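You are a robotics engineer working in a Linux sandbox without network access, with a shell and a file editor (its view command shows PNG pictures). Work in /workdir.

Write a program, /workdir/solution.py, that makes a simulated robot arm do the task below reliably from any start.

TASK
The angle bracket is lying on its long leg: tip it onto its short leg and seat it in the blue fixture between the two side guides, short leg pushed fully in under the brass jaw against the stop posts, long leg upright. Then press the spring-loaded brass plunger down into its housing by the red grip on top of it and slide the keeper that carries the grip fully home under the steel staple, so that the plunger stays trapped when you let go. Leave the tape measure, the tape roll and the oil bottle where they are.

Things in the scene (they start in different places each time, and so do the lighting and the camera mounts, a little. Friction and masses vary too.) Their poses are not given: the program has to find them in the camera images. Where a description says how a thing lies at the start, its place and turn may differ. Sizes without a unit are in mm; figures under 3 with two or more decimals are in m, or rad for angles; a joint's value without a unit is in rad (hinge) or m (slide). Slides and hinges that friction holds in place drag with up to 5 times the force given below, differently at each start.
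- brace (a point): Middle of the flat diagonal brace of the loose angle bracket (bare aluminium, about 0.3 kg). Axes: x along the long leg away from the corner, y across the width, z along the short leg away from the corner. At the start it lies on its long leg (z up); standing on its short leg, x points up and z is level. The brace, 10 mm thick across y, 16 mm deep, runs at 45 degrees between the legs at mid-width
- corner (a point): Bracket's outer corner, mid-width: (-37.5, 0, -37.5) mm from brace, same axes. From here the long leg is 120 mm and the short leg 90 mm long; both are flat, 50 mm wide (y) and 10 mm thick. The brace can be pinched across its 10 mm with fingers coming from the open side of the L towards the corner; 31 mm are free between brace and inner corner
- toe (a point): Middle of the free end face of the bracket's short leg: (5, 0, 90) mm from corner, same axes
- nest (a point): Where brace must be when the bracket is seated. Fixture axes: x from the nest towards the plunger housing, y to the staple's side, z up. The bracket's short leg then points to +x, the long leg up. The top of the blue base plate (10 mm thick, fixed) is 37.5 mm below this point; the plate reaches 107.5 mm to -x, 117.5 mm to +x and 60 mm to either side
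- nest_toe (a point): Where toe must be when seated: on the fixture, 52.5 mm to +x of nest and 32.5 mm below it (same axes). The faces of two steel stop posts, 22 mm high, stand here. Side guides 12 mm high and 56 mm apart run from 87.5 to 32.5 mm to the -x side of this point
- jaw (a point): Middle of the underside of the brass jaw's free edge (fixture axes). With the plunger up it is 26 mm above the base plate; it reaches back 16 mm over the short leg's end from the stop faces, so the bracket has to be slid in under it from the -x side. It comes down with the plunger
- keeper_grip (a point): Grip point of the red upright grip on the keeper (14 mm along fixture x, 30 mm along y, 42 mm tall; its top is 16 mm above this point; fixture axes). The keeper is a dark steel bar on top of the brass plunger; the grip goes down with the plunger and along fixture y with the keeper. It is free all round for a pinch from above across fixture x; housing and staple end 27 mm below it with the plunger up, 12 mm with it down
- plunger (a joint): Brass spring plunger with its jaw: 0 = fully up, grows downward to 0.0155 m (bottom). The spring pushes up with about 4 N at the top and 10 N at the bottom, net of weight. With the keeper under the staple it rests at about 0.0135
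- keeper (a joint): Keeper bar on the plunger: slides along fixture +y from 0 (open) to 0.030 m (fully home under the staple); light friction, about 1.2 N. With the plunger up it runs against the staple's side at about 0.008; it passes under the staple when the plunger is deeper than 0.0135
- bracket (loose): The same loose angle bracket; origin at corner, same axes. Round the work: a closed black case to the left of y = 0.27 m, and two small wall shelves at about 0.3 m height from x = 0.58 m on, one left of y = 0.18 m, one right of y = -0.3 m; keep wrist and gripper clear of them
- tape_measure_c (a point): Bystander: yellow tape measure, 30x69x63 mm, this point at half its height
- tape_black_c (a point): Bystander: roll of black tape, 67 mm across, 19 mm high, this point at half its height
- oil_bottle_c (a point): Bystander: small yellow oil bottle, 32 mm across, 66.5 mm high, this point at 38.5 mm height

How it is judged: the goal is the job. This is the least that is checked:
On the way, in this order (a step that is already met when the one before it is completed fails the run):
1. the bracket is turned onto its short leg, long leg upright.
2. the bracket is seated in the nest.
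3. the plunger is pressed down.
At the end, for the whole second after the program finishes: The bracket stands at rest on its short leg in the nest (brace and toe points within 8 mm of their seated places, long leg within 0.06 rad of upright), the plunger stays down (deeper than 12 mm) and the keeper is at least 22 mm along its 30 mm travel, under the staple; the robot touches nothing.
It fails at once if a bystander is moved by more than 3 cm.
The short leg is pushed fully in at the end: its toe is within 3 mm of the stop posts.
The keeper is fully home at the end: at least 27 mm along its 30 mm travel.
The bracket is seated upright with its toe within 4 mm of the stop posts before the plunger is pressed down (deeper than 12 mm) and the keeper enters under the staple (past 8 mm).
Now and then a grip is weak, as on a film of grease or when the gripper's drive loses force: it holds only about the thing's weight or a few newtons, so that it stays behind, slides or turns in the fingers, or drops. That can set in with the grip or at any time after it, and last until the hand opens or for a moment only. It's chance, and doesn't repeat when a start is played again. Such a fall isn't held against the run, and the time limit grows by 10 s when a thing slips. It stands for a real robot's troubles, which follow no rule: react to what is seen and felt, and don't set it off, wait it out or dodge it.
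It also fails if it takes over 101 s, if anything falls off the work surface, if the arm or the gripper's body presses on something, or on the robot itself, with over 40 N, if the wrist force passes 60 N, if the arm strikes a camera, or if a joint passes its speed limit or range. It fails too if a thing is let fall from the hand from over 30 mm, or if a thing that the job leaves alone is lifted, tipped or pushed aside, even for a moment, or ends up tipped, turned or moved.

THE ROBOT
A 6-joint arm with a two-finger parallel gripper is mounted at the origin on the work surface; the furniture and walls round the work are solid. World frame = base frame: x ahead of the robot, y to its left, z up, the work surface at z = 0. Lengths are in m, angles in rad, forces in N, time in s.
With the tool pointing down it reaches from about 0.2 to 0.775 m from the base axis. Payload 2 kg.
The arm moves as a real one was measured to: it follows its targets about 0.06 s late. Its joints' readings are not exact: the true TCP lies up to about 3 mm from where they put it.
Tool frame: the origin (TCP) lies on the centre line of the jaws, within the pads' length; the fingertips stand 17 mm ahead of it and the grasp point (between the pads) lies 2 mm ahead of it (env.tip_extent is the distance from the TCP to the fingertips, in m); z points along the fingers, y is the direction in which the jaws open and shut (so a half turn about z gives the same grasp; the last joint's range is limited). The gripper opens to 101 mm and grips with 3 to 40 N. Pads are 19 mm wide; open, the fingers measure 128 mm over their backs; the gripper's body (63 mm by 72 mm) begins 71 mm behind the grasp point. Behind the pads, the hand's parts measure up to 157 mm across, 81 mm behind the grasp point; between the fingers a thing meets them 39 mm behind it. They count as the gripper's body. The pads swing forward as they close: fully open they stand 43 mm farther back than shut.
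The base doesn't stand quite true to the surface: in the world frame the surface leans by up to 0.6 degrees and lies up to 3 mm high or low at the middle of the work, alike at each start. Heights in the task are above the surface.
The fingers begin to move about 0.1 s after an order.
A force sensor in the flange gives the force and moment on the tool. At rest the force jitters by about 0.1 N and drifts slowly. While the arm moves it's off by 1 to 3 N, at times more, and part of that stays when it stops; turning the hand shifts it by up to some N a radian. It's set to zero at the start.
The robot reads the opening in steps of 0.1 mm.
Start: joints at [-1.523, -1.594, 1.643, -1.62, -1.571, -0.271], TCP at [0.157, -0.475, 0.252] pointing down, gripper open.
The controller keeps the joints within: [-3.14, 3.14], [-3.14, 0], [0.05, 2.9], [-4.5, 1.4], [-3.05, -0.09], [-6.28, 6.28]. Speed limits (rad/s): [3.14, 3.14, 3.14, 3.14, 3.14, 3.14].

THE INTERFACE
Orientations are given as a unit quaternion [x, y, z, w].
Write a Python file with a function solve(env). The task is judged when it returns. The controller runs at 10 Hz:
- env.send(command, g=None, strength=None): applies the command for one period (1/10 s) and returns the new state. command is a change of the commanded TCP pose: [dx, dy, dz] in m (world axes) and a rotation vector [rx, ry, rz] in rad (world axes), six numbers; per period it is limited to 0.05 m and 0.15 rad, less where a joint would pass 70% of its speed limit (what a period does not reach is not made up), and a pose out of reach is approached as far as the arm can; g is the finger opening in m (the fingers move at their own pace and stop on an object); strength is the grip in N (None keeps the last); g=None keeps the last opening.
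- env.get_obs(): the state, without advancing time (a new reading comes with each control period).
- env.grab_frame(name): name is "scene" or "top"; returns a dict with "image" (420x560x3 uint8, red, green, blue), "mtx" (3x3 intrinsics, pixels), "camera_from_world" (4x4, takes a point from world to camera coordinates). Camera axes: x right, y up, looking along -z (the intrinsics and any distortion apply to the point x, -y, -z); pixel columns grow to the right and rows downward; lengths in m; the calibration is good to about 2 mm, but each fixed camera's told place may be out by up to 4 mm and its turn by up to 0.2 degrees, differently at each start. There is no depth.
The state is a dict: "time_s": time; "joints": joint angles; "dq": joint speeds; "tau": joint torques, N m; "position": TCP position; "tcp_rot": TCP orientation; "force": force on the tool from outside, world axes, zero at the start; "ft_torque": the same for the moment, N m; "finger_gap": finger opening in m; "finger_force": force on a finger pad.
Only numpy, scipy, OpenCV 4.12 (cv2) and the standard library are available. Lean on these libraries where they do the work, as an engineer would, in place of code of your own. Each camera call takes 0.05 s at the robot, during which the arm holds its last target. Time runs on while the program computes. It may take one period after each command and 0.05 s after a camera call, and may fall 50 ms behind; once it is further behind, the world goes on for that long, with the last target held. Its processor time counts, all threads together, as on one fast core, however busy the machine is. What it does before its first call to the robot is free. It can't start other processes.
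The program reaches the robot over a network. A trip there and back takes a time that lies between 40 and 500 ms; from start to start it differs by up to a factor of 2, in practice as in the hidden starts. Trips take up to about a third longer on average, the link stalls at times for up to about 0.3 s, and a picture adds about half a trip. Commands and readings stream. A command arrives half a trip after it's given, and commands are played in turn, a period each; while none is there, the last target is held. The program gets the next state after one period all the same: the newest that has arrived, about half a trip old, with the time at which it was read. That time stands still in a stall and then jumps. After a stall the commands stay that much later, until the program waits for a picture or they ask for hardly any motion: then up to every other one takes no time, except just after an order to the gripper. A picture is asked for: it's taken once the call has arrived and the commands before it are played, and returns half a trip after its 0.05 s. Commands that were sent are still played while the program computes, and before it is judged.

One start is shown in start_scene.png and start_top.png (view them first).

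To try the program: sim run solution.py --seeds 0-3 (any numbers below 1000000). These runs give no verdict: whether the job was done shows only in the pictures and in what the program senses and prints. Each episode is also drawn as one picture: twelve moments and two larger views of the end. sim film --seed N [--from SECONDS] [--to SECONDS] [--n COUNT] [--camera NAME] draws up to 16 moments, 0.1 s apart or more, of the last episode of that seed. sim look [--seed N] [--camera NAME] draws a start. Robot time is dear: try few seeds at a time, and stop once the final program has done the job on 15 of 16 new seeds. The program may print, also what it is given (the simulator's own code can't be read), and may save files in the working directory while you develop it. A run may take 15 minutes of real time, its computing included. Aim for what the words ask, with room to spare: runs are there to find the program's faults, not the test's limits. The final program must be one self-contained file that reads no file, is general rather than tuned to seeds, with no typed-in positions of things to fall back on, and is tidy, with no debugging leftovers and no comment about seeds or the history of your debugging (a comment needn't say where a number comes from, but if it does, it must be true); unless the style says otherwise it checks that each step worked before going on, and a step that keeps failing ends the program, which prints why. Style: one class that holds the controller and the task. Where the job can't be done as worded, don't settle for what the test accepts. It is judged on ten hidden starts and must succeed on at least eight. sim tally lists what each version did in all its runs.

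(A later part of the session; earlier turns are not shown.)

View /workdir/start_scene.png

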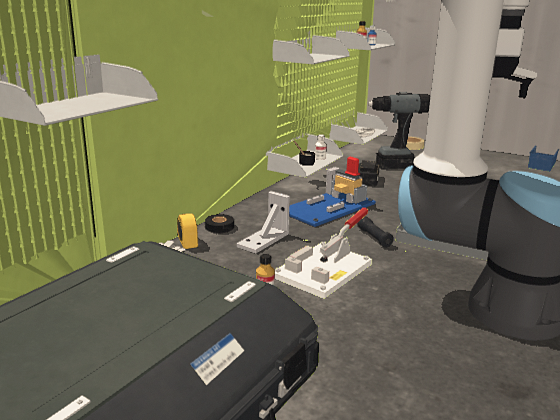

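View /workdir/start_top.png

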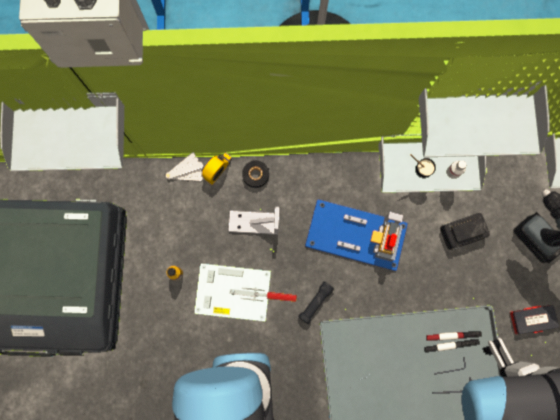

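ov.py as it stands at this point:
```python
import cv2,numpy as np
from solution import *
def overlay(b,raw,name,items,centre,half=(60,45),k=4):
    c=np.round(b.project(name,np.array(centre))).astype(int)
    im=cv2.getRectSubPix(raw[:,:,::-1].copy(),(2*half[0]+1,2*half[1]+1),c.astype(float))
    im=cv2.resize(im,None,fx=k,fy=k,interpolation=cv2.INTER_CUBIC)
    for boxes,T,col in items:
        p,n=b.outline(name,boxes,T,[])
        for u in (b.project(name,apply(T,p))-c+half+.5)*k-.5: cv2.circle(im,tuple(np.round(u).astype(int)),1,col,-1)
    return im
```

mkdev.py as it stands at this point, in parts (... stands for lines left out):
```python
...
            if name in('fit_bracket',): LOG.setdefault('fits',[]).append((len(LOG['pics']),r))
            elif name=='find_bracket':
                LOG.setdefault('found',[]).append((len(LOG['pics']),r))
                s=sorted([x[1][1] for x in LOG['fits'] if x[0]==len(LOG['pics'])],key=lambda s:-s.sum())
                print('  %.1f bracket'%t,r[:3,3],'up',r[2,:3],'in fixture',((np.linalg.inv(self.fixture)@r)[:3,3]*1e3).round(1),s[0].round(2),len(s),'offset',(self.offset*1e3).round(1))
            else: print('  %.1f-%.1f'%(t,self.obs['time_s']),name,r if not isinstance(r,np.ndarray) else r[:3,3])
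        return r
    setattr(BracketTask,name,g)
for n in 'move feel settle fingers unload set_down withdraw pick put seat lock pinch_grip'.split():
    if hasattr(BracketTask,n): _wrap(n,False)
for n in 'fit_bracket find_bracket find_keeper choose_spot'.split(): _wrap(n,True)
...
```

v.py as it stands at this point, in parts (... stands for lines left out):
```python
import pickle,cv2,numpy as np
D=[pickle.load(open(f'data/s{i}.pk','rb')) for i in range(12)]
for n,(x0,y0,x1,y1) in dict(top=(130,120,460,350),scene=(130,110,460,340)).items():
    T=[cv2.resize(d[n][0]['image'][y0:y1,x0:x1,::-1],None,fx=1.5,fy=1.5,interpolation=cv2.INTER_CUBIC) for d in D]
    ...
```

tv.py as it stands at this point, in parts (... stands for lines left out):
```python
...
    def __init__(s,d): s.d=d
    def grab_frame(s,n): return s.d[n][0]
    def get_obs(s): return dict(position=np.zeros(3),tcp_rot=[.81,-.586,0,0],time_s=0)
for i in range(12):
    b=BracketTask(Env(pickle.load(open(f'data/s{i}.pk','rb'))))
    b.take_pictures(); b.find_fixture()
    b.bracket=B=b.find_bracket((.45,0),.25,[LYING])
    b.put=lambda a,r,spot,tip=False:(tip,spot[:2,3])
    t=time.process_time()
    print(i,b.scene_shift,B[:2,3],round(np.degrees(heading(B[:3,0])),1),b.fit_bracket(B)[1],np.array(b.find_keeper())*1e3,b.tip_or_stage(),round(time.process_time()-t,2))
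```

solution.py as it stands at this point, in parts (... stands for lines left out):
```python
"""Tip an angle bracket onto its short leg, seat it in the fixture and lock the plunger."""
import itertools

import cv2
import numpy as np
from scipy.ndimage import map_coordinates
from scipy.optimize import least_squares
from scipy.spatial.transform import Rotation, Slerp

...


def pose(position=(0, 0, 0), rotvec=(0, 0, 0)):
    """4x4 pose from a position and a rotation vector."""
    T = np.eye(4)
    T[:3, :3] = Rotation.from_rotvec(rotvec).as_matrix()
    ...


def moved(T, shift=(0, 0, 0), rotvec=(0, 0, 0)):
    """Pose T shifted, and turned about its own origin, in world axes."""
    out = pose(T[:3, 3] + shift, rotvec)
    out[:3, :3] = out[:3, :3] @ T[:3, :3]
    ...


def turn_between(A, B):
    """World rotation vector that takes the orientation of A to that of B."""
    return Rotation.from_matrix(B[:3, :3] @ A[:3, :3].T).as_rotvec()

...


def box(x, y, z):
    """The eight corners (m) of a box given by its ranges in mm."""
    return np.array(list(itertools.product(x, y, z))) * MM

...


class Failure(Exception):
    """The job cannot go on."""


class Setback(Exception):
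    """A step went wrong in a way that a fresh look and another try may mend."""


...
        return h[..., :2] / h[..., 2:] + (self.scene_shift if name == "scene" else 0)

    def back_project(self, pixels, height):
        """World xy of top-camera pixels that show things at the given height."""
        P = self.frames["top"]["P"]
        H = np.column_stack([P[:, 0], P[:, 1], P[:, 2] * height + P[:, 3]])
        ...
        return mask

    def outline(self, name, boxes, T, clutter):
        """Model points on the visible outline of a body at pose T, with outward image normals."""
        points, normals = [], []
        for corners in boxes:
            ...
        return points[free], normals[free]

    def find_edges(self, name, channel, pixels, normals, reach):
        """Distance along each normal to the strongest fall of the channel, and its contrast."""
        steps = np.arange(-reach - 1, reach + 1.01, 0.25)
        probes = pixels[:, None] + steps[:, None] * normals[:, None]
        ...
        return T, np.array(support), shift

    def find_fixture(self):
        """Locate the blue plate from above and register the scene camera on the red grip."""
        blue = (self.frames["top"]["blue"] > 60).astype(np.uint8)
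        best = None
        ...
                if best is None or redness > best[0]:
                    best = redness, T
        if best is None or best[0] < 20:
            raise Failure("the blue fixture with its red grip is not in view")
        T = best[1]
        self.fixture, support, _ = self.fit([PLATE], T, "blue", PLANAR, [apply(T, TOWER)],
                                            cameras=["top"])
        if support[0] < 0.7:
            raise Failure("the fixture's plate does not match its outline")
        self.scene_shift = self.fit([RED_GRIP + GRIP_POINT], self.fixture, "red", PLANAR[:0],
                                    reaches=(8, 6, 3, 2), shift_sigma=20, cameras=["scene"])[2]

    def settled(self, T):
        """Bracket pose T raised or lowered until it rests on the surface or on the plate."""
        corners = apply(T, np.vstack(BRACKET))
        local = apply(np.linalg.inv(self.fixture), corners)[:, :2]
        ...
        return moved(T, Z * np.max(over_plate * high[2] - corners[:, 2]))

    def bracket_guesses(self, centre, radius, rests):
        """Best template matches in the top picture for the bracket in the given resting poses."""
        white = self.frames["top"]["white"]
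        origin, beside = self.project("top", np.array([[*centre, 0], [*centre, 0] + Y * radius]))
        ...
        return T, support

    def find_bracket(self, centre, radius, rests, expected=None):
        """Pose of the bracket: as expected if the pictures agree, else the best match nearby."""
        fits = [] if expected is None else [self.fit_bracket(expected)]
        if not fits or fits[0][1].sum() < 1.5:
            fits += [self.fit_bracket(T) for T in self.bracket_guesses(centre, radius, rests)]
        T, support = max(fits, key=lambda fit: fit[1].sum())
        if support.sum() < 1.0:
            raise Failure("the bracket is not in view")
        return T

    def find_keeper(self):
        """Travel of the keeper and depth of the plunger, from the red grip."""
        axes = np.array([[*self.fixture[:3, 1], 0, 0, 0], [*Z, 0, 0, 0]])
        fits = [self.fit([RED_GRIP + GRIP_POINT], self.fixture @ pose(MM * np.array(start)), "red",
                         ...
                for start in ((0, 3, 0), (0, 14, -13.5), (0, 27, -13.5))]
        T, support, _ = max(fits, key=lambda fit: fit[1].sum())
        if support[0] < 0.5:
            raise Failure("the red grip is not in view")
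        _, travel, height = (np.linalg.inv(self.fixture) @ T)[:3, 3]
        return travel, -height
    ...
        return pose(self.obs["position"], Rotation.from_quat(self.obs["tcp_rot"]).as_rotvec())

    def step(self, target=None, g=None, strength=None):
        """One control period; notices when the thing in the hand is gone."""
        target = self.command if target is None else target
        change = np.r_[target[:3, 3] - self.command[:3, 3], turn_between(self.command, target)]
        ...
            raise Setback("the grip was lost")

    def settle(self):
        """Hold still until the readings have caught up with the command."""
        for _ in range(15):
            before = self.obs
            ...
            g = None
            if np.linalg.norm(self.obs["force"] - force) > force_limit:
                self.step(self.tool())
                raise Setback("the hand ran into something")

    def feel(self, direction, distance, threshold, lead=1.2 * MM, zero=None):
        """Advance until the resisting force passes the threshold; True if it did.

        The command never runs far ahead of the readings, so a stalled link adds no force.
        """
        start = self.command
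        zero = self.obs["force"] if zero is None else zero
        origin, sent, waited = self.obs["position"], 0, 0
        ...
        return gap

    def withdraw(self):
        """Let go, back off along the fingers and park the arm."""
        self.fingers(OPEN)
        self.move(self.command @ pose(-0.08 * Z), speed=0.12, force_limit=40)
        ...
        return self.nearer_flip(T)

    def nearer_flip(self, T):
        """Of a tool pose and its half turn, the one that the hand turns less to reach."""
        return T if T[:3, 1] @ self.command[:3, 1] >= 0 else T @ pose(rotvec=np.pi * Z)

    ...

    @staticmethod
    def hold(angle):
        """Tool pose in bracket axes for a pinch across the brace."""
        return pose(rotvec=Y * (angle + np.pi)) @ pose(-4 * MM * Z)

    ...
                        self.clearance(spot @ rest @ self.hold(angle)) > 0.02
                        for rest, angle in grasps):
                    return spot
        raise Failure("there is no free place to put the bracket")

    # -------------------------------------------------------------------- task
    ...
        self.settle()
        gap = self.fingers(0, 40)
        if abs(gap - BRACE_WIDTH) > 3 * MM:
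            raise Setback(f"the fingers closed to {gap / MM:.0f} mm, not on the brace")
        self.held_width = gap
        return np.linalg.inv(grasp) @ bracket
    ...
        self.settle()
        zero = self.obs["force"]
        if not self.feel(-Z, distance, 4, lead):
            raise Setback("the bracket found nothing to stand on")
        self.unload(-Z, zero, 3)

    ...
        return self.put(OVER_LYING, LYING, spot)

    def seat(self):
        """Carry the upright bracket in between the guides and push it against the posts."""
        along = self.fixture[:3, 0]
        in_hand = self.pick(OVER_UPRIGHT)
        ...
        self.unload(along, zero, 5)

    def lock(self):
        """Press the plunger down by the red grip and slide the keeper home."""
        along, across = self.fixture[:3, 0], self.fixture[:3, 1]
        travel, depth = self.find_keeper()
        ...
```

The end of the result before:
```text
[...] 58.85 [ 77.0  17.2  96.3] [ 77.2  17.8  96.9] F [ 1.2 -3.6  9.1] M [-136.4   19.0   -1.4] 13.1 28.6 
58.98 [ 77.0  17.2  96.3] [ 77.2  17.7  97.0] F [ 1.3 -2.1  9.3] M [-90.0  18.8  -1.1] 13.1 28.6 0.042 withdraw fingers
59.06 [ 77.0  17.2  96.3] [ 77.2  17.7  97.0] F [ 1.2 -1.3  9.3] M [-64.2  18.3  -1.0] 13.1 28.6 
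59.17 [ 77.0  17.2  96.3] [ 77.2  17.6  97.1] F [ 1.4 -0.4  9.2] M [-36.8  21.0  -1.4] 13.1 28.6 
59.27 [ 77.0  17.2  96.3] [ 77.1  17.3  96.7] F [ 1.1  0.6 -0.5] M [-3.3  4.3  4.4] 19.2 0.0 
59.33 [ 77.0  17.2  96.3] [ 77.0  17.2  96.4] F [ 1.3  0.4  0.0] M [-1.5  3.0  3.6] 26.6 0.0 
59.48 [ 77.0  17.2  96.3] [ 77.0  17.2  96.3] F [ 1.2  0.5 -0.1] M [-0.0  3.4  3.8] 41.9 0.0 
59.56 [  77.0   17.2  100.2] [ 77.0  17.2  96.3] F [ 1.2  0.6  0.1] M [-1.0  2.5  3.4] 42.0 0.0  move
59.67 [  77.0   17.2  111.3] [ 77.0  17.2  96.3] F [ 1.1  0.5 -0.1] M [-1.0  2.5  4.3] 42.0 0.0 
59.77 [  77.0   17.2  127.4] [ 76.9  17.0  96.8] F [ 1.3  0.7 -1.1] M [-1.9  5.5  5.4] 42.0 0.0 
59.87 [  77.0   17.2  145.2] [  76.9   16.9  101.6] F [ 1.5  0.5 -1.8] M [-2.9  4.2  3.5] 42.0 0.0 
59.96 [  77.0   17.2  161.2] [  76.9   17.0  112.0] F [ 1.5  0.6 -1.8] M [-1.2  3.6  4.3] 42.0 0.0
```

```bash
cd /workdir; cat > vl.py <<'E'
import pickle,sys
from ov import *
np.set_printoptions(precision=3,suppress=True,linewidth=200)
class Env:
    def __init__(s,d): s.d=d
    def grab_frame(s,n): return s.d[n]
    def get_obs(s): return dict(position=np.zeros(3),tcp_rot=[.81,-.586,0,0],time_s=0)
def load(f,k):
    L=pickle.load(open(f,'rb'));P=L['pics']
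    b=BracketTask(Env({n:x for n,_,x in P[:2]}));b.take_pictures();b.find_fixture()
    d={n:x for n,_,x in (P[2*k:2*k+2] if k>=0 else P[-2:])};b.env=Env(d);b.take_pictures()
    return b,d,L
if __name__=='__main__':
    rows=[]
    for k in (0,2,3):
        b,d,L=load(sys.argv[1],k);F=b.fixture
        it=[(BRACKET,F@SEATED,(0,0,255))] if k==2 else []
        rows.append(np.hstack([overlay(b,d[n]['image'],n,it,apply(F,[.03,0,.06]),(55,42),8) for n in ('top','scene')]))
    cv2.imwrite('z.png',np.vstack(rows))
E
python3 vl.py logs/1_*
```

View /workdir/z.png

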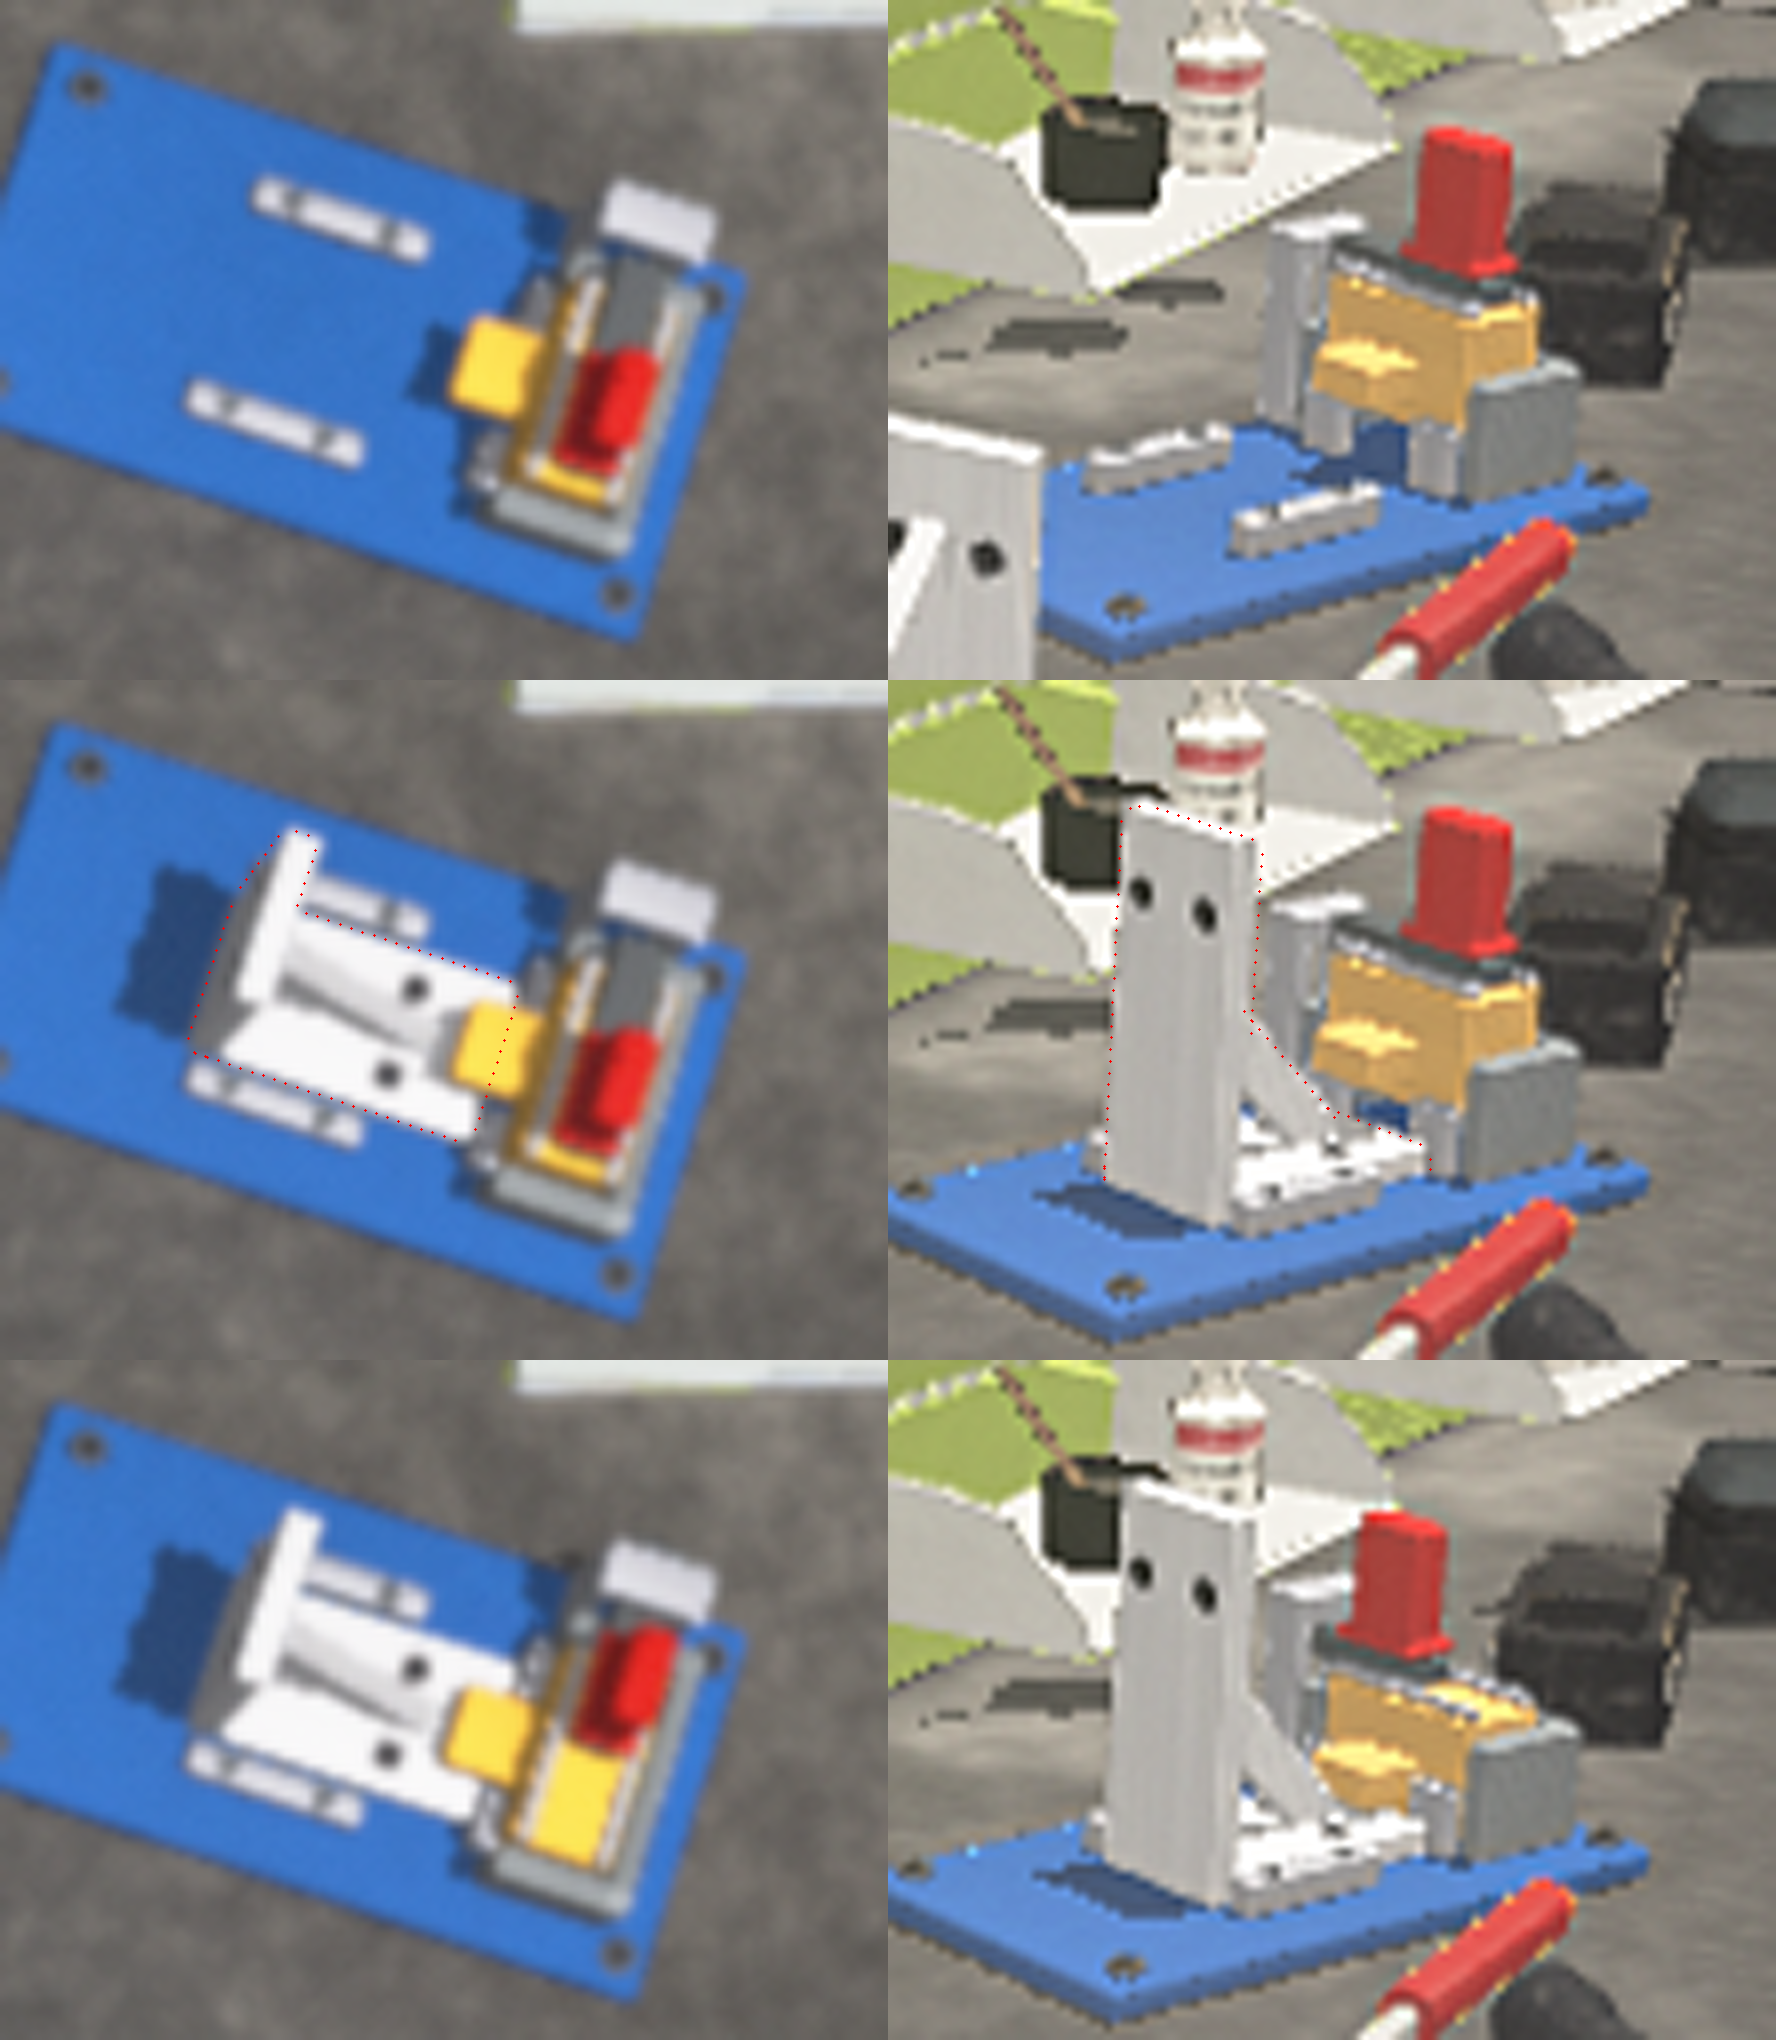

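```bash
cd /workdir; cat > solution.py <<'E'
"""Tip an angle bracket onto its short leg, seat it in the fixture and lock the plunger.

The program looks, does the step that the pictures call for, parks the arm and looks again.
The hand that tips the bracket ends too flat to pass the plunger, so the bracket is stood on
the surface and picked up anew from above. Contacts are stiff and the link is slow: every
contact is made by feel, with the command kept close to the latest reading.
"""
import itertools
from collections import Counter

import cv2
import numpy as np
from scipy.ndimage import map_coordinates
from scipy.optimize import least_squares
from scipy.spatial.transform import Rotation

MM = 1e-3
X, Y, Z = np.eye(3)


def pose(position=(0, 0, 0), rotvec=(0, 0, 0)):
    """4x4 pose from a position and a rotation vector."""
    T = np.eye(4)
    T[:3, :3] = Rotation.from_rotvec(rotvec).as_matrix()
    T[:3, 3] = position
    return T


def moved(T, shift=(0, 0, 0), rotvec=(0, 0, 0)):
    """Pose T shifted, and turned about its own origin, in world axes."""
    out = pose(T[:3, 3] + shift, rotvec)
    out[:3, :3] = out[:3, :3] @ T[:3, :3]
    return out


def apply(T, points):
    return np.asarray(points) @ T[:3, :3].T + T[:3, 3]


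def turn_between(A, B):
    """World rotation vector that takes the orientation of A to that of B."""
    return Rotation.from_matrix(B[:3, :3] @ A[:3, :3].T).as_rotvec()


def heading(direction):
    return np.arctan2(direction[1], direction[0])


def box(x, y, z):
    """The eight corners (m) of a box given by its ranges in mm."""
    return np.array(list(itertools.product(x, y, z))) * MM


# Bracket, in bracket axes with the origin in the middle of the brace.
LEGS = [box((-37.5, 82.5), (-25, 25), (-37.5, -27.5)),
        box((-37.5, -27.5), (-25, 25), (-37.5, 52.5))]
BRACKET = LEGS + [apply(pose(rotvec=Y * np.pi / 4), box((-39, 39), (-5, 5), (-8, 8)))]
TOE = np.array([-32.5, 0, 52.5]) * MM
BRACE_WIDTH = 10 * MM
# Its resting poses on the surface; upright, the short leg points to -x.
LYING = pose(37.5 * MM * Z)
UPRIGHT = pose(37.5 * MM * Z, -Y * np.pi / 2)
ON_SIDE = [pose(25 * MM * Z, side * X * np.pi / 2) for side in (1, -1)]
# Where the hand comes from, as an angle from the short leg towards the long leg.
OVER_LYING, DIAGONAL, OVER_UPRIGHT = np.radians([20, 45, 72])

# Fixture, in fixture axes with the origin on the work surface below the nest.
PLATE = box((-107.5, 117.5), (-60, 60), (0, 10))
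GUIDES = [box((-35, 20), (28, 38), (10, 22)), box((-35, 20), (-38, -28), (10, 22))]
TOWER = box((36, 105), (-45, 60), (10, 76))
SEATED = pose(10 * MM * Z, np.pi * Z) @ UPRIGHT
ENTRY = -87.5 * MM  # bracket's place along x when its toe is level with the guides' ends
GRIP_POINT = np.array([74, -15, 102.5]) * MM  # plunger up, keeper open
RED_GRIP = box((-7, 7), (-15, 15), (-26, 16)) + GRIP_POINT
GRIP_WIDTH, KEEPER_TRAVEL = 14 * MM, 30 * MM

# Furniture as (low, high) corners in the world: wall, left and right shelves, case.
FURNITURE = np.array([[(0.67, -9, 0), (9, 9, 9)], [(0.57, 0.18, 0.26), (9, 9, 9)],
                      [(0.57, -9, 0), (9, -0.3, 9)], [(0, 0.27, 0), (9, 9, 0.14)]])
# Hand and wrist as balls on the tool axis: distance behind the TCP, radius.
HAND = np.array([(0.09, 0.05), (0.14, 0.05), (0.2, 0.045), (0.26, 0.045), (0.33, 0.055)])
MOMENT_CENTRE = -0.32 * Z  # in tool axes: the point that the sensed moment refers to
PARK = np.array([0.29, -0.06, 0.27])  # from here the arm hides neither bracket nor fixture
OPEN = 42 * MM
STANDOFF = pose(-55 * MM * Z)

CAMERAS = ("top", "scene")
PLANAR = np.eye(6)[[0, 1, 5]]
MAX_TRIES = 4


class Failure(Exception):
    """The job cannot go on."""


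class Setback(Exception):
    """A step went wrong in a way that a fresh look and another try may mend."""


class BracketTask:
    def __init__(self, env):
        self.env = env
        self.obs = env.get_obs()
        self.command = self.tool()
        self.frames = {}
        self.scene_shift = np.zeros(2)  # pixels; registers the scene camera on the top one
        self.offset = np.zeros(3)       # from where the top camera puts things to where the arm does
        self.fixture = None
        self.bracket = None
        self.in_hand = None             # the bracket's pose in tool axes while it is held
        self.held_gap = None            # finger gap of the grip that is being watched

    # ------------------------------------------------------------------ vision

    def take_pictures(self):
        for name in CAMERAS:
            frame = self.env.grab_frame(name)
            r, g, b = cv2.split(frame["image"].astype(np.float32))
            white = np.minimum.reduce([r, g, b])
            self.frames[name] = {
                "P": frame["mtx"] @ np.diag([1, -1, -1]) @ frame["camera_from_world"][:3],
                "white": white,
                "colour": np.maximum.reduce([r, g, b]) - white,
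                "blue": 255 * np.maximum(b - r, 0) / (b + r + 40),
                "red": 255 * np.maximum(r - 1.5 * g, 0) / (r + 40)}

    def project(self, name, points):
        P = self.frames[name]["P"]
        h = points @ P[:, :3].T + P[:, 3]
        return h[..., :2] / h[..., 2:] + (self.scene_shift if name == "scene" else 0)

    def back_project(self, pixels, height):
        """World xy of top-camera pixels that show things at the given height."""
        P = self.frames["top"]["P"]
        H = np.column_stack([P[:, 0], P[:, 1], P[:, 2] * height + P[:, 3]])
        return cv2.perspectiveTransform(np.asarray(pixels, float)[None], np.linalg.inv(H))[0]

    def silhouette(self, name, shapes):
        """Image mask of convex shapes, each given by its corners in the world."""
        mask = np.zeros(self.frames[name]["white"].shape, np.uint8)
        for corners in shapes:
            hull = cv2.convexHull(np.round(16 * self.project(name, corners)).astype(np.int32))
            cv2.fillConvexPoly(mask, hull, 1, shift=4)
        return mask

    @staticmethod
    def upper_faces(T):
        """The faces of the bracket's legs that point up; from above only these are bright."""
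        axis = np.argmax(np.abs(T[2, :3]))
        faces = [leg[np.argsort(leg[:, axis] * T[2, axis])[4:]] for leg in LEGS]
        if axis != 1:  # the flat leg's face ends at the foot of the standing leg
            faces[1 - axis // 2] = np.maximum(faces[1 - axis // 2], -27.5 * MM)
        return faces

    def outline(self, name, shapes, T, clutter):
        """Model points on the visible outline of a body at pose T, with outward image normals."""
        points, normals = [], []
        for corners in shapes:
            pixels = self.project(name, apply(T, corners))
            ring = cv2.convexHull(pixels.astype(np.float32), returnPoints=False)[:, 0]
            for i, j in zip(ring, np.roll(ring, -1)):
                du, dv = pixels[j] - pixels[i]
                length = np.hypot(du, dv)
                along = np.linspace(0, 1, int(length / 1.5) + 2)[1:-1, None]
                points.append(corners[i] + along * (corners[j] - corners[i]))
                normals.append(np.tile([dv / length, -du / length], (len(along), 1)))
        points, normals = np.vstack(points), np.vstack(normals)
        covered = self.silhouette(name, [apply(T, c) for c in shapes] + list(clutter))
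        outside = self.project(name, apply(T, points)) + 2 * normals
        free = map_coordinates(covered, outside.T[::-1], order=0, cval=1) == 0
        if name == "scene":  # lower edges lie in shade and fade into the surface
            free &= normals[:, 1] < 0.5
        return points[free], normals[free]

    def find_edges(self, name, channel, pixels, normals, reach):
        """Distance along each normal to the strongest fall of the channel, and its contrast."""
        steps = np.arange(-reach - 1, reach + 1.01, 0.25)
        probes = pixels[:, None] + steps[:, None] * normals[:, None]
        profile = map_coordinates(self.frames[name][channel], probes.T[::-1], order=1).T
        fall, steps = profile[:, :-8] - profile[:, 8:], steps[4:-4]
        best = np.argmax(fall * (1 - 0.3 * (steps / reach) ** 2), axis=1)
        contrast = fall[np.arange(len(best)), best]
        weight = np.maximum(fall - 0.7 * contrast[:, None], 0) + 1e-6
        weight *= np.abs(steps - steps[best, None]) <= 1
        return weight @ steps / weight.sum(axis=1), contrast

    def fit(self, views, T, channel, axes, clutter=(), reaches=(4, 3, 2), shift_sigma=1.5):
        """Fit a body's outline to picture edges.

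        views maps cameras to the shapes they see; axes holds the free motions (shift and
        rotation vector, world axes), one per row. The scene picture may shift by about
        shift_sigma pixels. Returns the pose, the share of the outline that the pictures
        confirm, and the scene picture's shift.
        """
        shift = np.zeros(2)
        for reach in reaches:
            edges = []
            for name, shapes in views.items():
                points, normals = self.outline(name, shapes, T, clutter)
                pixels = self.project(name, apply(T, points)) + shift * (name == "scene")
                distance, contrast = self.find_edges(name, channel, pixels, normals, reach)
                found = pixels + distance[:, None] * normals
                edges.append((name, points, normals, found, contrast > 15))

            def errors(p):
                trial = moved(T, *np.split(p[2:] @ axes, 2))
                return [np.sum((self.project(name, apply(trial, points))
                                + p[:2] * (name == "scene") - found) * normals, axis=1)[clear]
                        for name, points, normals, found, clear in edges]

            p = least_squares(lambda p: np.concatenate([*errors(p), p[:2] / shift_sigma]),
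                              np.r_[shift, np.zeros(len(axes))], loss="cauchy",
                              f_scale=reach / 4, x_scale="jac", ftol=1e-3).x
            support = np.mean([np.sum(np.abs(error) < 1) / max(len(edge[1]), 1)
                               for error, edge in zip(errors(p), edges)])
            T, shift = moved(T, *np.split(p[2:] @ axes, 2)), p[:2]
        return T, support, shift

    def find_fixture(self):
        """Locate the blue plate from above and register the scene camera on the red grip."""
        top = self.frames["top"]
        blue = (top["blue"] > 60).astype(np.uint8)
        guesses = []
        for contour in cv2.findContours(blue, cv2.RETR_EXTERNAL, cv2.CHAIN_APPROX_NONE)[0]:
            rim = self.back_project(contour[:, 0], PLATE[:, 2].max())
            centre, size, angle = cv2.minAreaRect(rim.astype(np.float32))
            if np.abs(np.sort(size) - np.ptp(PLATE, axis=0)[1::-1]).max() < 20 * MM:
                for yaw in np.radians(angle + 90 * (size[0] < size[1]) + np.array([0, 180])):
                    T = pose([*centre, 0], yaw * Z) @ pose(-PLATE.mean(axis=0) * X)
                    grip = self.silhouette("top", [apply(T, RED_GRIP)])
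                    guesses.append((cv2.mean(top["red"], grip)[0], T))
        redness, T = max(guesses, key=lambda guess: guess[0], default=(0, None))
        if redness < 20:
            raise Failure("the blue fixture with its red grip is not in view")
        self.fixture, support, _ = self.fit({"top": [PLATE]}, T, "blue", PLANAR, [apply(T, TOWER)])
        if support < 0.7:
            raise Failure("the fixture's plate does not match its outline")
        slide = np.array([[*self.fixture[:3, 1], 0, 0, 0]])
        T = self.fit({"top": [RED_GRIP]}, self.fixture, "red", slide)[0]
        self.scene_shift = self.fit({"scene": [RED_GRIP]}, T, "red", slide[:0],
                                    reaches=(8, 6, 3, 2), shift_sigma=20)[2]

    def find_keeper(self):
        """Travel of the keeper and depth of the plunger, from the red grip."""
        axes = np.array([[*self.fixture[:3, 1], 0, 0, 0], [*Z, 0, 0, 0]])
        fits = [self.fit(dict.fromkeys(CAMERAS, [RED_GRIP]), self.fixture @ pose(start), "red",
                         axes, shift_sigma=0.05)
                for start in MM * np.array([(0, 4, 0), (0, 15, -13.5), (0, 28, -13.5)])]
        T, support, _ = max(fits, key=lambda fit: fit[1])
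        if support < 0.4:
            raise Failure("the red grip is not in view")
        _, travel, height = self.in_fixture(T)[:3, 3]
        return travel, -height

    def bracket_guesses(self, centre, radius, rests):
        """Best template matches in the top picture for the bracket in the given resting poses."""
        origin, beside = self.project("top", np.array([*centre, 0]) + [0 * Y, radius * Y])
        half, span = 48, int(np.linalg.norm(beside - origin))
        origin = np.round(origin)
        window = cv2.getRectSubPix(self.frames["top"]["white"], (2 * (half + span) + 1,) * 2, origin)
        matches = []
        for rest, yaw in itertools.product(rests, np.radians(np.arange(0, 360, 10))):
            T = pose([*centre, 0], yaw * Z) @ rest
            shape = self.silhouette("top", [apply(T, face) for face in self.upper_faces(T)])
            shape = cv2.getRectSubPix(shape, (2 * half + 1,) * 2, origin)
            rim = cv2.dilate(shape, np.ones((7, 7), np.uint8)) - shape
            template = (shape / shape.sum() - rim / rim.sum()).astype(np.float32)
            _, score, _, place = cv2.minMaxLoc(cv2.matchTemplate(window, template, cv2.TM_CCORR))
            start, end = self.back_project([origin, origin + place - span], 0)
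            matches.append((score, moved(T, [*(end - start), 0])))
        guesses = []
        for _, T in sorted(matches, key=lambda match: -match[0]):
            if all(np.linalg.norm(turn_between(T, other)) > 0.4 for other in guesses):
                guesses.append(T)
        return guesses[:6]

    def fit_bracket(self, guess, axes=PLANAR):
        views = {"top": self.upper_faces(guess), "scene": BRACKET}
        guides = [apply(self.fixture, guide) for guide in GUIDES]
        return self.fit(views, self.resting(guess), "white", axes, guides)[:2]

    def find_bracket(self, centre, radius, rest_groups, expected=None):
        """Pose of the bracket: as expected if the pictures agree, else the best match nearby."""
        fits = [] if expected is None else [self.fit_bracket(expected)]
        if not fits or fits[0][1] < 0.75:
            fits += [self.fit_bracket(guess) for rests in rest_groups
                     for guess in self.bracket_guesses(centre, radius, rests)]
        fits.sort(key=lambda fit: -fit[1])
        T, support = fits[0]
        if support < 0.75:  # it may lean on the plate's edge or on a guide
            for (level, _), lean in itertools.product(fits[:3], 0.2 * np.array([X, -X, Y, -Y])):
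                if self.over_plate(level).any():
                    leaning, score = self.fit_bracket(moved(level, rotvec=level[:3, :3] @ np.roll(
                        lean, np.argmax(np.abs(level[2, :3])) + 1)), np.eye(6))
                    if score > max(support, fits[0][1] + 0.08):
                        T, support = leaning, score
        if support < 0.45:
            raise Failure("the bracket is not in view")
        return self.resting(T)

    def free_space(self):
        """Function giving the distance from surface points to things other than the bracket."""
        top = self.frames["top"]
        centre, beside = self.project("top", self.bracket[:3, 3] + [0 * Y, 0.1 * Y])
        surface = np.median(cv2.getRectSubPix(top["white"], (140, 100), centre))
        own = self.silhouette("top", [apply(self.bracket, part) for part in BRACKET])
        things = (top["colour"] > 45) | (top["white"] > 1.55 * surface)
        things &= cv2.dilate(own, np.ones((7, 7), np.uint8)) == 0
        things = cv2.morphologyEx(things.astype(np.uint8), cv2.MORPH_OPEN, np.ones((3, 3)))
        distance = cv2.distanceTransform(1 - things, cv2.DIST_L2, 5)
        distance *= 0.1 / np.linalg.norm(beside - centre)
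        return lambda points: map_coordinates(distance, self.project("top", points).T[::-1], order=1)

    # ---------------------------------------------------------------- geometry

    def in_fixture(self, T):
        return np.linalg.inv(self.fixture) @ T

    def over_plate(self, T):
        """Which corners of the bracket at pose T are above the fixture's plate."""
        corners = apply(self.in_fixture(T), np.vstack(LEGS))
        return np.all((corners > PLATE.min(axis=0))[:, :2] & (corners < PLATE.max(axis=0))[:, :2], 1)

    def resting(self, T):
        """Bracket pose T raised or lowered until it rests on the surface or on the plate."""
        heights = apply(T, np.vstack(LEGS))[:, 2]
        return moved(T, Z * np.max(self.over_plate(T) * PLATE[:, 2].max() - heights))

    def seat_error(self):
        """Toe's place relative to its seated place (fixture axes), and the bracket's turn."""
        local = self.in_fixture(self.bracket)
        return apply(local, TOE) - apply(SEATED, TOE), np.linalg.norm(turn_between(SEATED, local))

    def is_seated(self):
        (x, y, _), turn = self.seat_error()
        return -2 * MM < x < 3 * MM and abs(y) < 5 * MM and turn < 0.06

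    @staticmethod
    def hold(angle):
        """Tool pose in bracket axes for a pinch across the brace."""
        return pose(rotvec=Y * (angle + np.pi)) @ pose(-4 * MM * Z)

    def nearer_flip(self, T):
        """Of a tool pose and its half turn, the one that the hand turns less to reach."""
        return T if T[:3, 1] @ self.command[:3, 1] >= 0 else T @ pose(rotvec=np.pi * Z)

    def pointing_down(self, position, jaw_axis):
        down = pose(rotvec=np.pi * (X + Y) / np.sqrt(2))
        return self.nearer_flip(pose(position, heading(jaw_axis) * Z) @ down)

    def clearance(self, grasp):
        """Least distance from hand and wrist to furniture and plunger, at and before a grasp."""
        centres = np.vstack([apply(T, -HAND[:, :1] * Z) for T in (grasp, grasp @ STANDOFF)])
        tower = np.vstack([TOWER, RED_GRIP])
        solids = [(centres, low, high) for low, high in FURNITURE]
        solids.append((apply(np.linalg.inv(self.fixture), centres), tower.min(0), tower.max(0)))
        return min(np.min(np.linalg.norm(c - np.clip(c, low, high), axis=1) - np.tile(HAND[:, 1], 2))
                   for c, low, high in solids)

    def choose_spot(self, poses, margin):
        """Nearest free place before the fixture where the bracket can be held in all the poses."""
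        room = self.free_space()
        corners = np.vstack([apply(T, np.vstack(LEGS)) for T in poses]) * (1, 1, 0)
        footprint = np.vstack([corners, corners / 2])
        grid = 0.01 * np.array(list(itertools.product(range(-25, 26), range(-25, 26), [0])))
        spots = self.bracket[:3, 3] * (1, 1, 0) + grid[np.argsort(np.linalg.norm(grid, axis=1))]
        spots = spots[apply(np.linalg.inv(self.fixture), spots)[:, 0] < PLATE[:, 0].min()]
        for spot in spots[room(spots[:, None] + footprint).min(axis=0) > 0.025]:
            if all(self.clearance(moved(T, spot) @ self.hold(DIAGONAL)) > margin for T in poses):
                return spot
        raise Failure("there is no free place to put the bracket")

    # ------------------------------------------------------------------ motion

    def tool(self):
        return pose(self.obs["position"], Rotation.from_quat(self.obs["tcp_rot"]).as_rotvec())

    def step(self, target=None, g=None, strength=None):
        """One control period; notices when the thing in the hand is gone."""
        target = self.command if target is None else target
        change = np.r_[target[:3, 3] - self.command[:3, 3], turn_between(self.command, target)]
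        self.obs, self.command = self.env.send(change, g, strength), target
        if self.held_gap and self.obs["finger_gap"] < self.held_gap - 4 * MM:
            self.held_gap = self.in_hand = None
            raise Setback("it slipped out of the fingers")

    def settle(self):
        """Hold still until the readings have caught up with the command."""
        for count in range(15):
            before = self.obs
            self.step()
            lag = np.linalg.norm(self.command[:3, 3] - self.obs["position"])
            fresh = self.obs["time_s"] > before["time_s"]
            if count and fresh and lag < 2 * MM and np.abs(self.obs["dq"]).max() < 0.01:
                return
        self.command = self.tool()  # the controller has cut some command short

    def move(self, target, speed=0.25, turn_rate=0.8, g=None, force_limit=15):
        """Smooth straight move (speeds are averages) that backs off if the force changes."""
        start, force = self.command, self.obs["force"]
        shift, turn = target[:3, 3] - start[:3, 3], turn_between(start, target)
        periods = int(10 * max(np.linalg.norm(shift) / speed, np.linalg.norm(turn) / turn_rate))
        for s in (1 - np.cos(np.linspace(0, np.pi, periods + 2)[1:])) / 2:
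            self.step(moved(start, s * shift, s * turn), g)
            g = None
            if np.linalg.norm(self.obs["force"] - force) > force_limit:
                self.move(self.tool(), 2 * speed, 2 * turn_rate, force_limit=np.inf)
                raise Setback("the hand ran into something")

    def feel(self, direction, distance, threshold, lead, zero):
        """Advance until the resisting force passes the threshold; True if it did.

        The command stays within lead of the latest reading, which bounds the force however late
        the readings come. On contact the command returns to where the contact was felt.
        """
        start, sent, waited = self.command, 0, 0
        while waited < 12:
            reached = (self.obs["position"] - start[:3, 3]) @ direction
            if (zero - self.obs["force"]) @ direction > threshold:
                self.contact = self.obs
                self.step(moved(start, reached * direction))
                return True
            if sent == distance and reached > distance - lead / 2:
                break
            ahead = max(min(sent + lead / 3.5, distance, reached + lead), sent)
            waited, sent = (0 if ahead > sent else waited + 1), ahead
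            self.step(moved(start, sent * direction))
        return False

    def fingers(self, opening, strength=None):
        """Order an opening and wait until the fingers reach it or press on something."""
        self.held_gap = None
        self.step(g=opening, strength=strength)
        first = self.obs["finger_gap"]
        for _ in range(20):
            before = self.obs
            self.step()
            gap = self.obs["finger_gap"]
            stopped = (self.obs["time_s"] > before["time_s"] and gap < first - 2 * MM
                       and abs(gap - before["finger_gap"]) < 0.3 * MM)
            if stopped or abs(gap - opening) < 2 * MM:
                break
        return gap

    def reach(self, grasp):
        """Bring the open hand to a grasp, from above and then along the fingers."""
        ready = grasp @ STANDOFF
        self.move(moved(ready, Z * max(0.16 - ready[2, 3], 0)), g=OPEN)
        self.move(ready, speed=0.15)
        self.settle()
        self.move(grasp, speed=0.06, force_limit=10)
        self.settle()

    def withdraw(self):
        """Let go, back off along the fingers and park the arm."""
        self.in_hand = None
        self.fingers(OPEN)
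        self.move(self.command @ STANDOFF, speed=0.1, force_limit=np.inf)
        self.move(moved(self.command, Z * max(0.17 - self.command[2, 3], 0)), force_limit=np.inf)
        self.move(self.pointing_down(PARK, self.command[:3, 1]), force_limit=np.inf)

    # ------------------------------------------------------- handling the bracket

    def pick(self, angle):
        """Pinch the brace, lightly enough that the pads give way before a knock gets hard."""
        bracket = moved(self.bracket, self.offset)
        grasp = self.nearer_flip(bracket @ self.hold(angle))
        if self.clearance(grasp) < 0:
            raise Failure("the bracket lies where the hand has no room to take it")
        self.reach(grasp)
        gap = self.fingers(0, 14)
        if abs(gap - BRACE_WIDTH) > 3 * MM:
            raise Setback(f"the fingers closed to {gap / MM:.0f} mm, not on the brace")
        self.held_gap, self.in_hand = gap, np.linalg.inv(grasp) @ bracket

    def held(self):
        """Commanded pose of the held bracket, as the top camera would give it."""
        return moved(self.command @ self.in_hand, -self.offset)

    def underside(self):
        return apply(self.held(), np.vstack(LEGS))[:, 2].min()

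    def lift(self, height):
        """Raise the held bracket until its underside is at the given height."""
        self.move(moved(self.command, Z * max(height - self.underside(), 0)), speed=0.05)

    def carry(self, target, speed=0.08, **limits):
        self.move(moved(target, self.offset) @ np.linalg.inv(self.in_hand), speed, **limits)

    def set_down(self):
        """Lower the held bracket until it touches; returns the force felt while it hung free."""
        self.settle()
        zero = self.obs["force"]
        if not self.feel(-Z, max(self.underside(), 0) + 12 * MM, 3, 1.6 * MM, zero):
            self.in_hand = None
            raise Setback("the bracket found nothing to stand on")
        return zero

    def enter_guides(self):
        """Feel the toe in between the guides, stepping aside from the one that it catches."""
        along, across = self.fixture[:3, :2].T
        for _ in range(MAX_TRIES):
            self.settle()
            start, free = self.command, self.obs
            if not self.feel(along, 10 * MM, 4, 2.2 * MM, free["force"]):
                return
            force, moment = (self.contact[key] - free[key] for key in ("force", "ft_torque"))
            lever = apply(self.tool(), MOMENT_CENTRE) - apply(self.tool() @ self.in_hand, TOE)
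            aside = -np.sign((moment + np.cross(lever, force))[2]) * 3 * MM * across
            self.offset = self.offset + aside
            self.move(start, speed=0.03)
            self.move(moved(start, aside), speed=0.03)
        raise Setback("the toe keeps catching on the guides")

    # -------------------------------------------------------------------- steps

    def shift_bracket(self):
        """Move the lying bracket, held from above, to where the slanted hand has room."""
        lying = pose(rotvec=Z * np.pi / 2) @ LYING  # long leg along the wall
        target = moved(lying, self.choose_spot([lying], margin=0.03))
        self.pick(OVER_LYING)
        height = (28 if self.over_plate(self.bracket).any() else 12) * MM
        self.lift(height)
        self.carry(moved(target, height * Z))
        self.set_down()
        return target

    def tip_bracket(self):
        """Turn the bracket onto its short leg and stand it in line with the fixture."""
        lying = pose(rotvec=Z * heading(self.bracket[:3, 0])) @ LYING
        upright = pose(rotvec=Z * heading(-self.fixture[:3, 0])) @ UPRIGHT
        spot = self.choose_spot([lying, upright], margin=0.01)
        self.pick(DIAGONAL)
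        self.lift(28 * MM)
        self.carry(moved(lying, spot + 28 * MM * Z))
        self.carry(moved(upright, spot + 20 * MM * Z), turn_rate=0.6)
        self.set_down()
        return moved(upright, spot)

    def seat_bracket(self):
        """Carry the upright bracket in between the guides and push it against the posts."""
        def lane(x, height):
            return self.fixture @ pose([x, 0, height]) @ SEATED

        along = self.fixture[:3, 0]
        (x, y, z), turn = self.seat_error()
        self.pick(OVER_UPRIGHT)
        if x > ENTRY + 3 * MM and abs(y) < 5 * MM and abs(z) < 3 * MM and turn < 0.12:
            self.lift(13 * MM)
        else:
            height = (17 if x < ENTRY else 27) * MM
            self.lift(height)
            self.carry(lane(ENTRY - 5 * MM, height - 10 * MM))
            if x >= ENTRY:
                self.settle()
                self.feel(-Z, 10 * MM, 3, 1.6 * MM, self.obs["force"])
            self.enter_guides()
        self.carry(lane(-6 * MM, 5 * MM), speed=0.04, force_limit=8)
        zero = self.set_down()
        self.step(moved(self.command, 0.8 * MM * Z))
        if not self.feel(along, 14 * MM, 7, 1.8 * MM, zero):
            raise Setback("the toe did not meet the stop posts")
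        return lane(0, 0)

    def pinch_grip(self):
        """Close lightly on the red grip, let the hand centre itself on it, then hold it firmly."""
        along, zero = self.fixture[:3, 0], self.obs["force"]
        self.fingers(0, 5)
        for _ in range(MAX_TRIES):
            push = (self.obs["force"] - zero) @ along
            slack = max(self.obs["finger_gap"] - GRIP_WIDTH, 0) / 2
            if abs(push) < 2.5 and slack < 0.5 * MM:
                break
            yielded = (self.obs["position"] - self.command[:3, 3]) @ along
            self.move(moved(self.command, along * (yielded + np.sign(push) * slack)), speed=0.02)
            for _ in range(3):
                self.step()
            self.settle()
        gap = self.obs["finger_gap"]
        if abs(gap - GRIP_WIDTH) > 2 * MM:
            raise Setback(f"the fingers closed to {gap / MM:.0f} mm, not on the red grip")
        self.step(g=0, strength=25)
        self.held_gap = gap

    def lock_plunger(self):
        """Press the plunger down by the red grip and slide the keeper home."""
        along, across = self.fixture[:3, :2].T
        travel, depth = self.find_keeper()
        point = apply(self.fixture, GRIP_POINT + (0, travel, 8 * MM - depth)) + self.offset
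        self.reach(self.pointing_down(point, along))
        zero = self.obs["force"]
        self.pinch_grip()
        if depth < 7 * MM:
            self.move(moved(self.command, -12 * MM * Z), speed=0.015, force_limit=20)
            self.settle()
            if (self.obs["force"] - zero)[2] < 5:
                raise Setback("the fingers slid down the red grip")
        if not self.feel(-Z, 9 * MM, 15, 1.8 * MM, zero):
            raise Setback("the plunger did not reach the bottom")
        self.step(moved(self.command, -0.4 * MM * Z))
        if not self.feel(across, KEEPER_TRAVEL - travel + 7 * MM, 11, 3.5 * MM, zero):
            raise Setback("the keeper did not meet its stop")

    # --------------------------------------------------------------------- task

    def next_step(self):
        """The step that the latest pictures call for; None when the job is done."""
        long_leg_up, _, short_leg_up = self.bracket[2, :3]
        travel, depth = self.find_keeper()
        if self.is_seated():
            locked = travel > KEEPER_TRAVEL - 2 * MM and depth > 10 * MM
            return None if locked else self.lock_plunger
        if depth > 7 * MM:
            raise Failure("the plunger is down but the bracket is not seated")
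        if long_leg_up > 0.8:
            return self.seat_bracket
        if short_leg_up > 0.8:
            has_room = self.clearance(self.bracket @ self.hold(DIAGONAL)) > 0.01
            return self.tip_bracket if has_room else self.shift_bracket
        raise Failure("the bracket has fallen on its side, where the brace cannot be pinched")

    def attempt(self, step):
        """Do one step and let go; returns where it should have left the bracket, if known."""
        try:
            expected = step()
        except Setback as setback:
            print(f"{step.__name__}: {setback}")
            expected = None
            if self.in_hand is not None:
                with contextlib.suppress(Setback):
                    self.set_down()
        centre = self.bracket[:2, 3] if step == self.lock_plunger else self.command[:2, 3]
        self.withdraw()
        self.take_pictures()
        guess = self.bracket if step == self.lock_plunger else expected
        self.bracket = self.find_bracket(centre, 0.14, [[LYING], [UPRIGHT], ON_SIDE], guess)
        if step == self.tip_bracket and expected is not None:
            self.align_camera(expected)

    def align_camera(self, placed):
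        """The pads centre the brace, so where it now stands shows the camera's sideways error."""
        error = (placed - self.bracket)[:3, 3]
        if np.linalg.norm(turn_between(placed, self.bracket)) < 0.04 and np.abs(error).max() < 0.02:
            across = self.fixture[:3, 1]
            self.offset = self.offset + across * (error @ across)

    def run(self):
        self.take_pictures()
        self.find_fixture()
        self.bracket = self.find_bracket((0.45, 0), 0.25, [[LYING]])
        self.move(self.pointing_down(PARK, self.command[:3, 1]), g=OPEN, force_limit=np.inf)
        tries = Counter()
        while step := self.next_step():
            tries[step] += 1
            if tries[step] > MAX_TRIES:
                raise Failure(f"{step.__name__} did not work in {MAX_TRIES} tries")
            self.attempt(step)
        print("Done: the bracket is seated and the keeper is home.")


def solve(env):
    try:
        BracketTask(env).run()
    except Failure as failure:
        print(f"Stopped: {failure}.")
E
sed -i 's/^import itertools/import contextlib\nimport itertools/' solution.py
python3 - <<'E'
s=open('mkdev.py').read()
s=s.replace("pick put seat lock pinch_grip","pick reach lift carry enter_guides pinch_grip").replace("key=lambda s:-s.sum()","reverse=True").replace("s[0].round(2),len(s)","np.round(s[:3],2),len(s)")
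s=s.replace("else: print(","elif name=='find_keeper': print('  %.1f keeper'%t,(np.array(r)*1e3).round(1))\n            else: print(")
open('mkdev.py','w').write(s)
s=open('tv.py').read()
s=s[:s.index("for i in range")]+'''for i in range(12):
    b=BracketTask(Env(pickle.load(open(f'data/s{i}.pk','rb'))))
    b.take_pictures(); b.find_fixture()
    b.bracket=B=b.find_bracket((.45,0),.25,[[LYING]])
    fits=[b.fit_bracket(g) for g in b.bracket_guesses((.45,0),.25,[LYING])]
    other=max(s for T,s in fits if np.linalg.norm(turn_between(T,B))>.1)
    t=time.process_time()
    st=b.next_step()
    def pick(a): raise Setback
    b.pick=pick; cs=b.choose_spot; out=[]
    b.choose_spot=lambda *a,**k:(out.append(cs(*a,**k)),out[-1])[1]
    try: st()
    except Setback: pass
    print(i,b.scene_shift,B[:2,3],round(np.degrees(heading(B[:3,0])),1),np.array([b.fit_bracket(B)[1],other]),np.array(b.find_keeper())*1e3,st.__name__,out[0],round(time.process_time()-t,2))
from vl import load
import glob
for k in (1,2,3):
    b,d,L=load(glob.glob('logs/1_*')[0],k)
    c=(.47,-.03) if k==1 else b.fixture[:2,3]
    t=time.process_time();b.bracket=b.find_bracket(c,.14,[[LYING],[UPRIGHT],ON_SIDE]);print(b.seat_error(),b.fit_bracket(b.bracket)[1],time.process_time()-t,b.find_keeper())
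'''
open('tv.py','w').write(s)
E
python3 tv.py
```

```text
0 [3.842 2.128] [0.5   0.036] 107.5 [0.885 0.49 ] [3.782 0.002] tip_bracket [0.5   0.036 0.   ] 0.08
1 [-1.428  2.076] [ 0.469 -0.038] 80.8 [0.979 0.397] [2.17  0.252] shift_bracket [ 0.469 -0.038  0.   ] 0.06
2 [1.533 3.823] [ 0.537 -0.031] 81.1 [0.915 0.391] [ 3.028 -0.24 ] shift_bracket [ 0.477 -0.031  0.   ] 0.07
3 [-0.513  0.105] [0.458 0.015] 77.9 [0.922 0.417] [4.397 0.291] shift_bracket [0.468 0.015 0.   ] 0.07
4 [-2.228 -0.242] [ 0.456 -0.048] 78.9 [0.984 0.415] [2.306 0.372] shift_bracket [ 0.456 -0.048  0.   ] 0.06
5 [-1.912  0.103] [ 0.493 -0.016] 107.0 [0.794 0.565] [4.737 0.149] tip_bracket [ 0.493 -0.016  0.   ] 0.08
6 [-0.603  0.088] [0.539 0.004] 80.9 [0.969 0.444] [4.672 0.04 ] shift_bracket [0.479 0.004 0.   ] 0.08
7 [2.635 2.208] [ 0.49  -0.048] 104.8 [0.739 0.506] [ 2.798 -0.08 ] tip_bracket [ 0.49  -0.048  0.   ] 0.07
8 [-0.911 -0.492] [0.473 0.022] 95.8 [0.865 0.428] [1.943 0.026] tip_bracket [0.473 0.022 0.   ] 0.08
9 [3.462 1.993] [0.551 0.036] 106.6 [0.83  0.483] [ 2.207 -0.003] tip_bracket [0.551 0.036 0.   ] 0.07
10 [1.387 0.788] [ 0.468 -0.032] 90.5 [0.99 0.38] [ 3.978 -0.145] tip_bracket [ 0.468 -0.032  0.   ] 0.08
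11 [-1.3    0.369] [0.483 0.009] 90.7 [0.899 0.407] [2.824 0.236] tip_bracket [0.483 0.009 0.   ] 0.08
(array([-0.216, -0.093, -0.01 ]), np.float64(0.0014843741306113495)) 0.9794736842105263 0.3429363360000002 (np.float64(0.003949440385729752), np.float64(-0.00015194517416097295))
(array([ 0.   , -0.001,  0.   ]), np.float64(0.01699445697232421)) 0.8148781043517885 0.34067152899999975 (np.float64(0.003948331539951333), np.float64(-0.0001501141109195815))
(array([ 0.   , -0.001,  0.   ]), np.float64(0.014551308296680953)) 0.8159005107705974 0.32488863000000023 (np.float64(0.030821466861957192), np.float64(0.013067239578709762))
```

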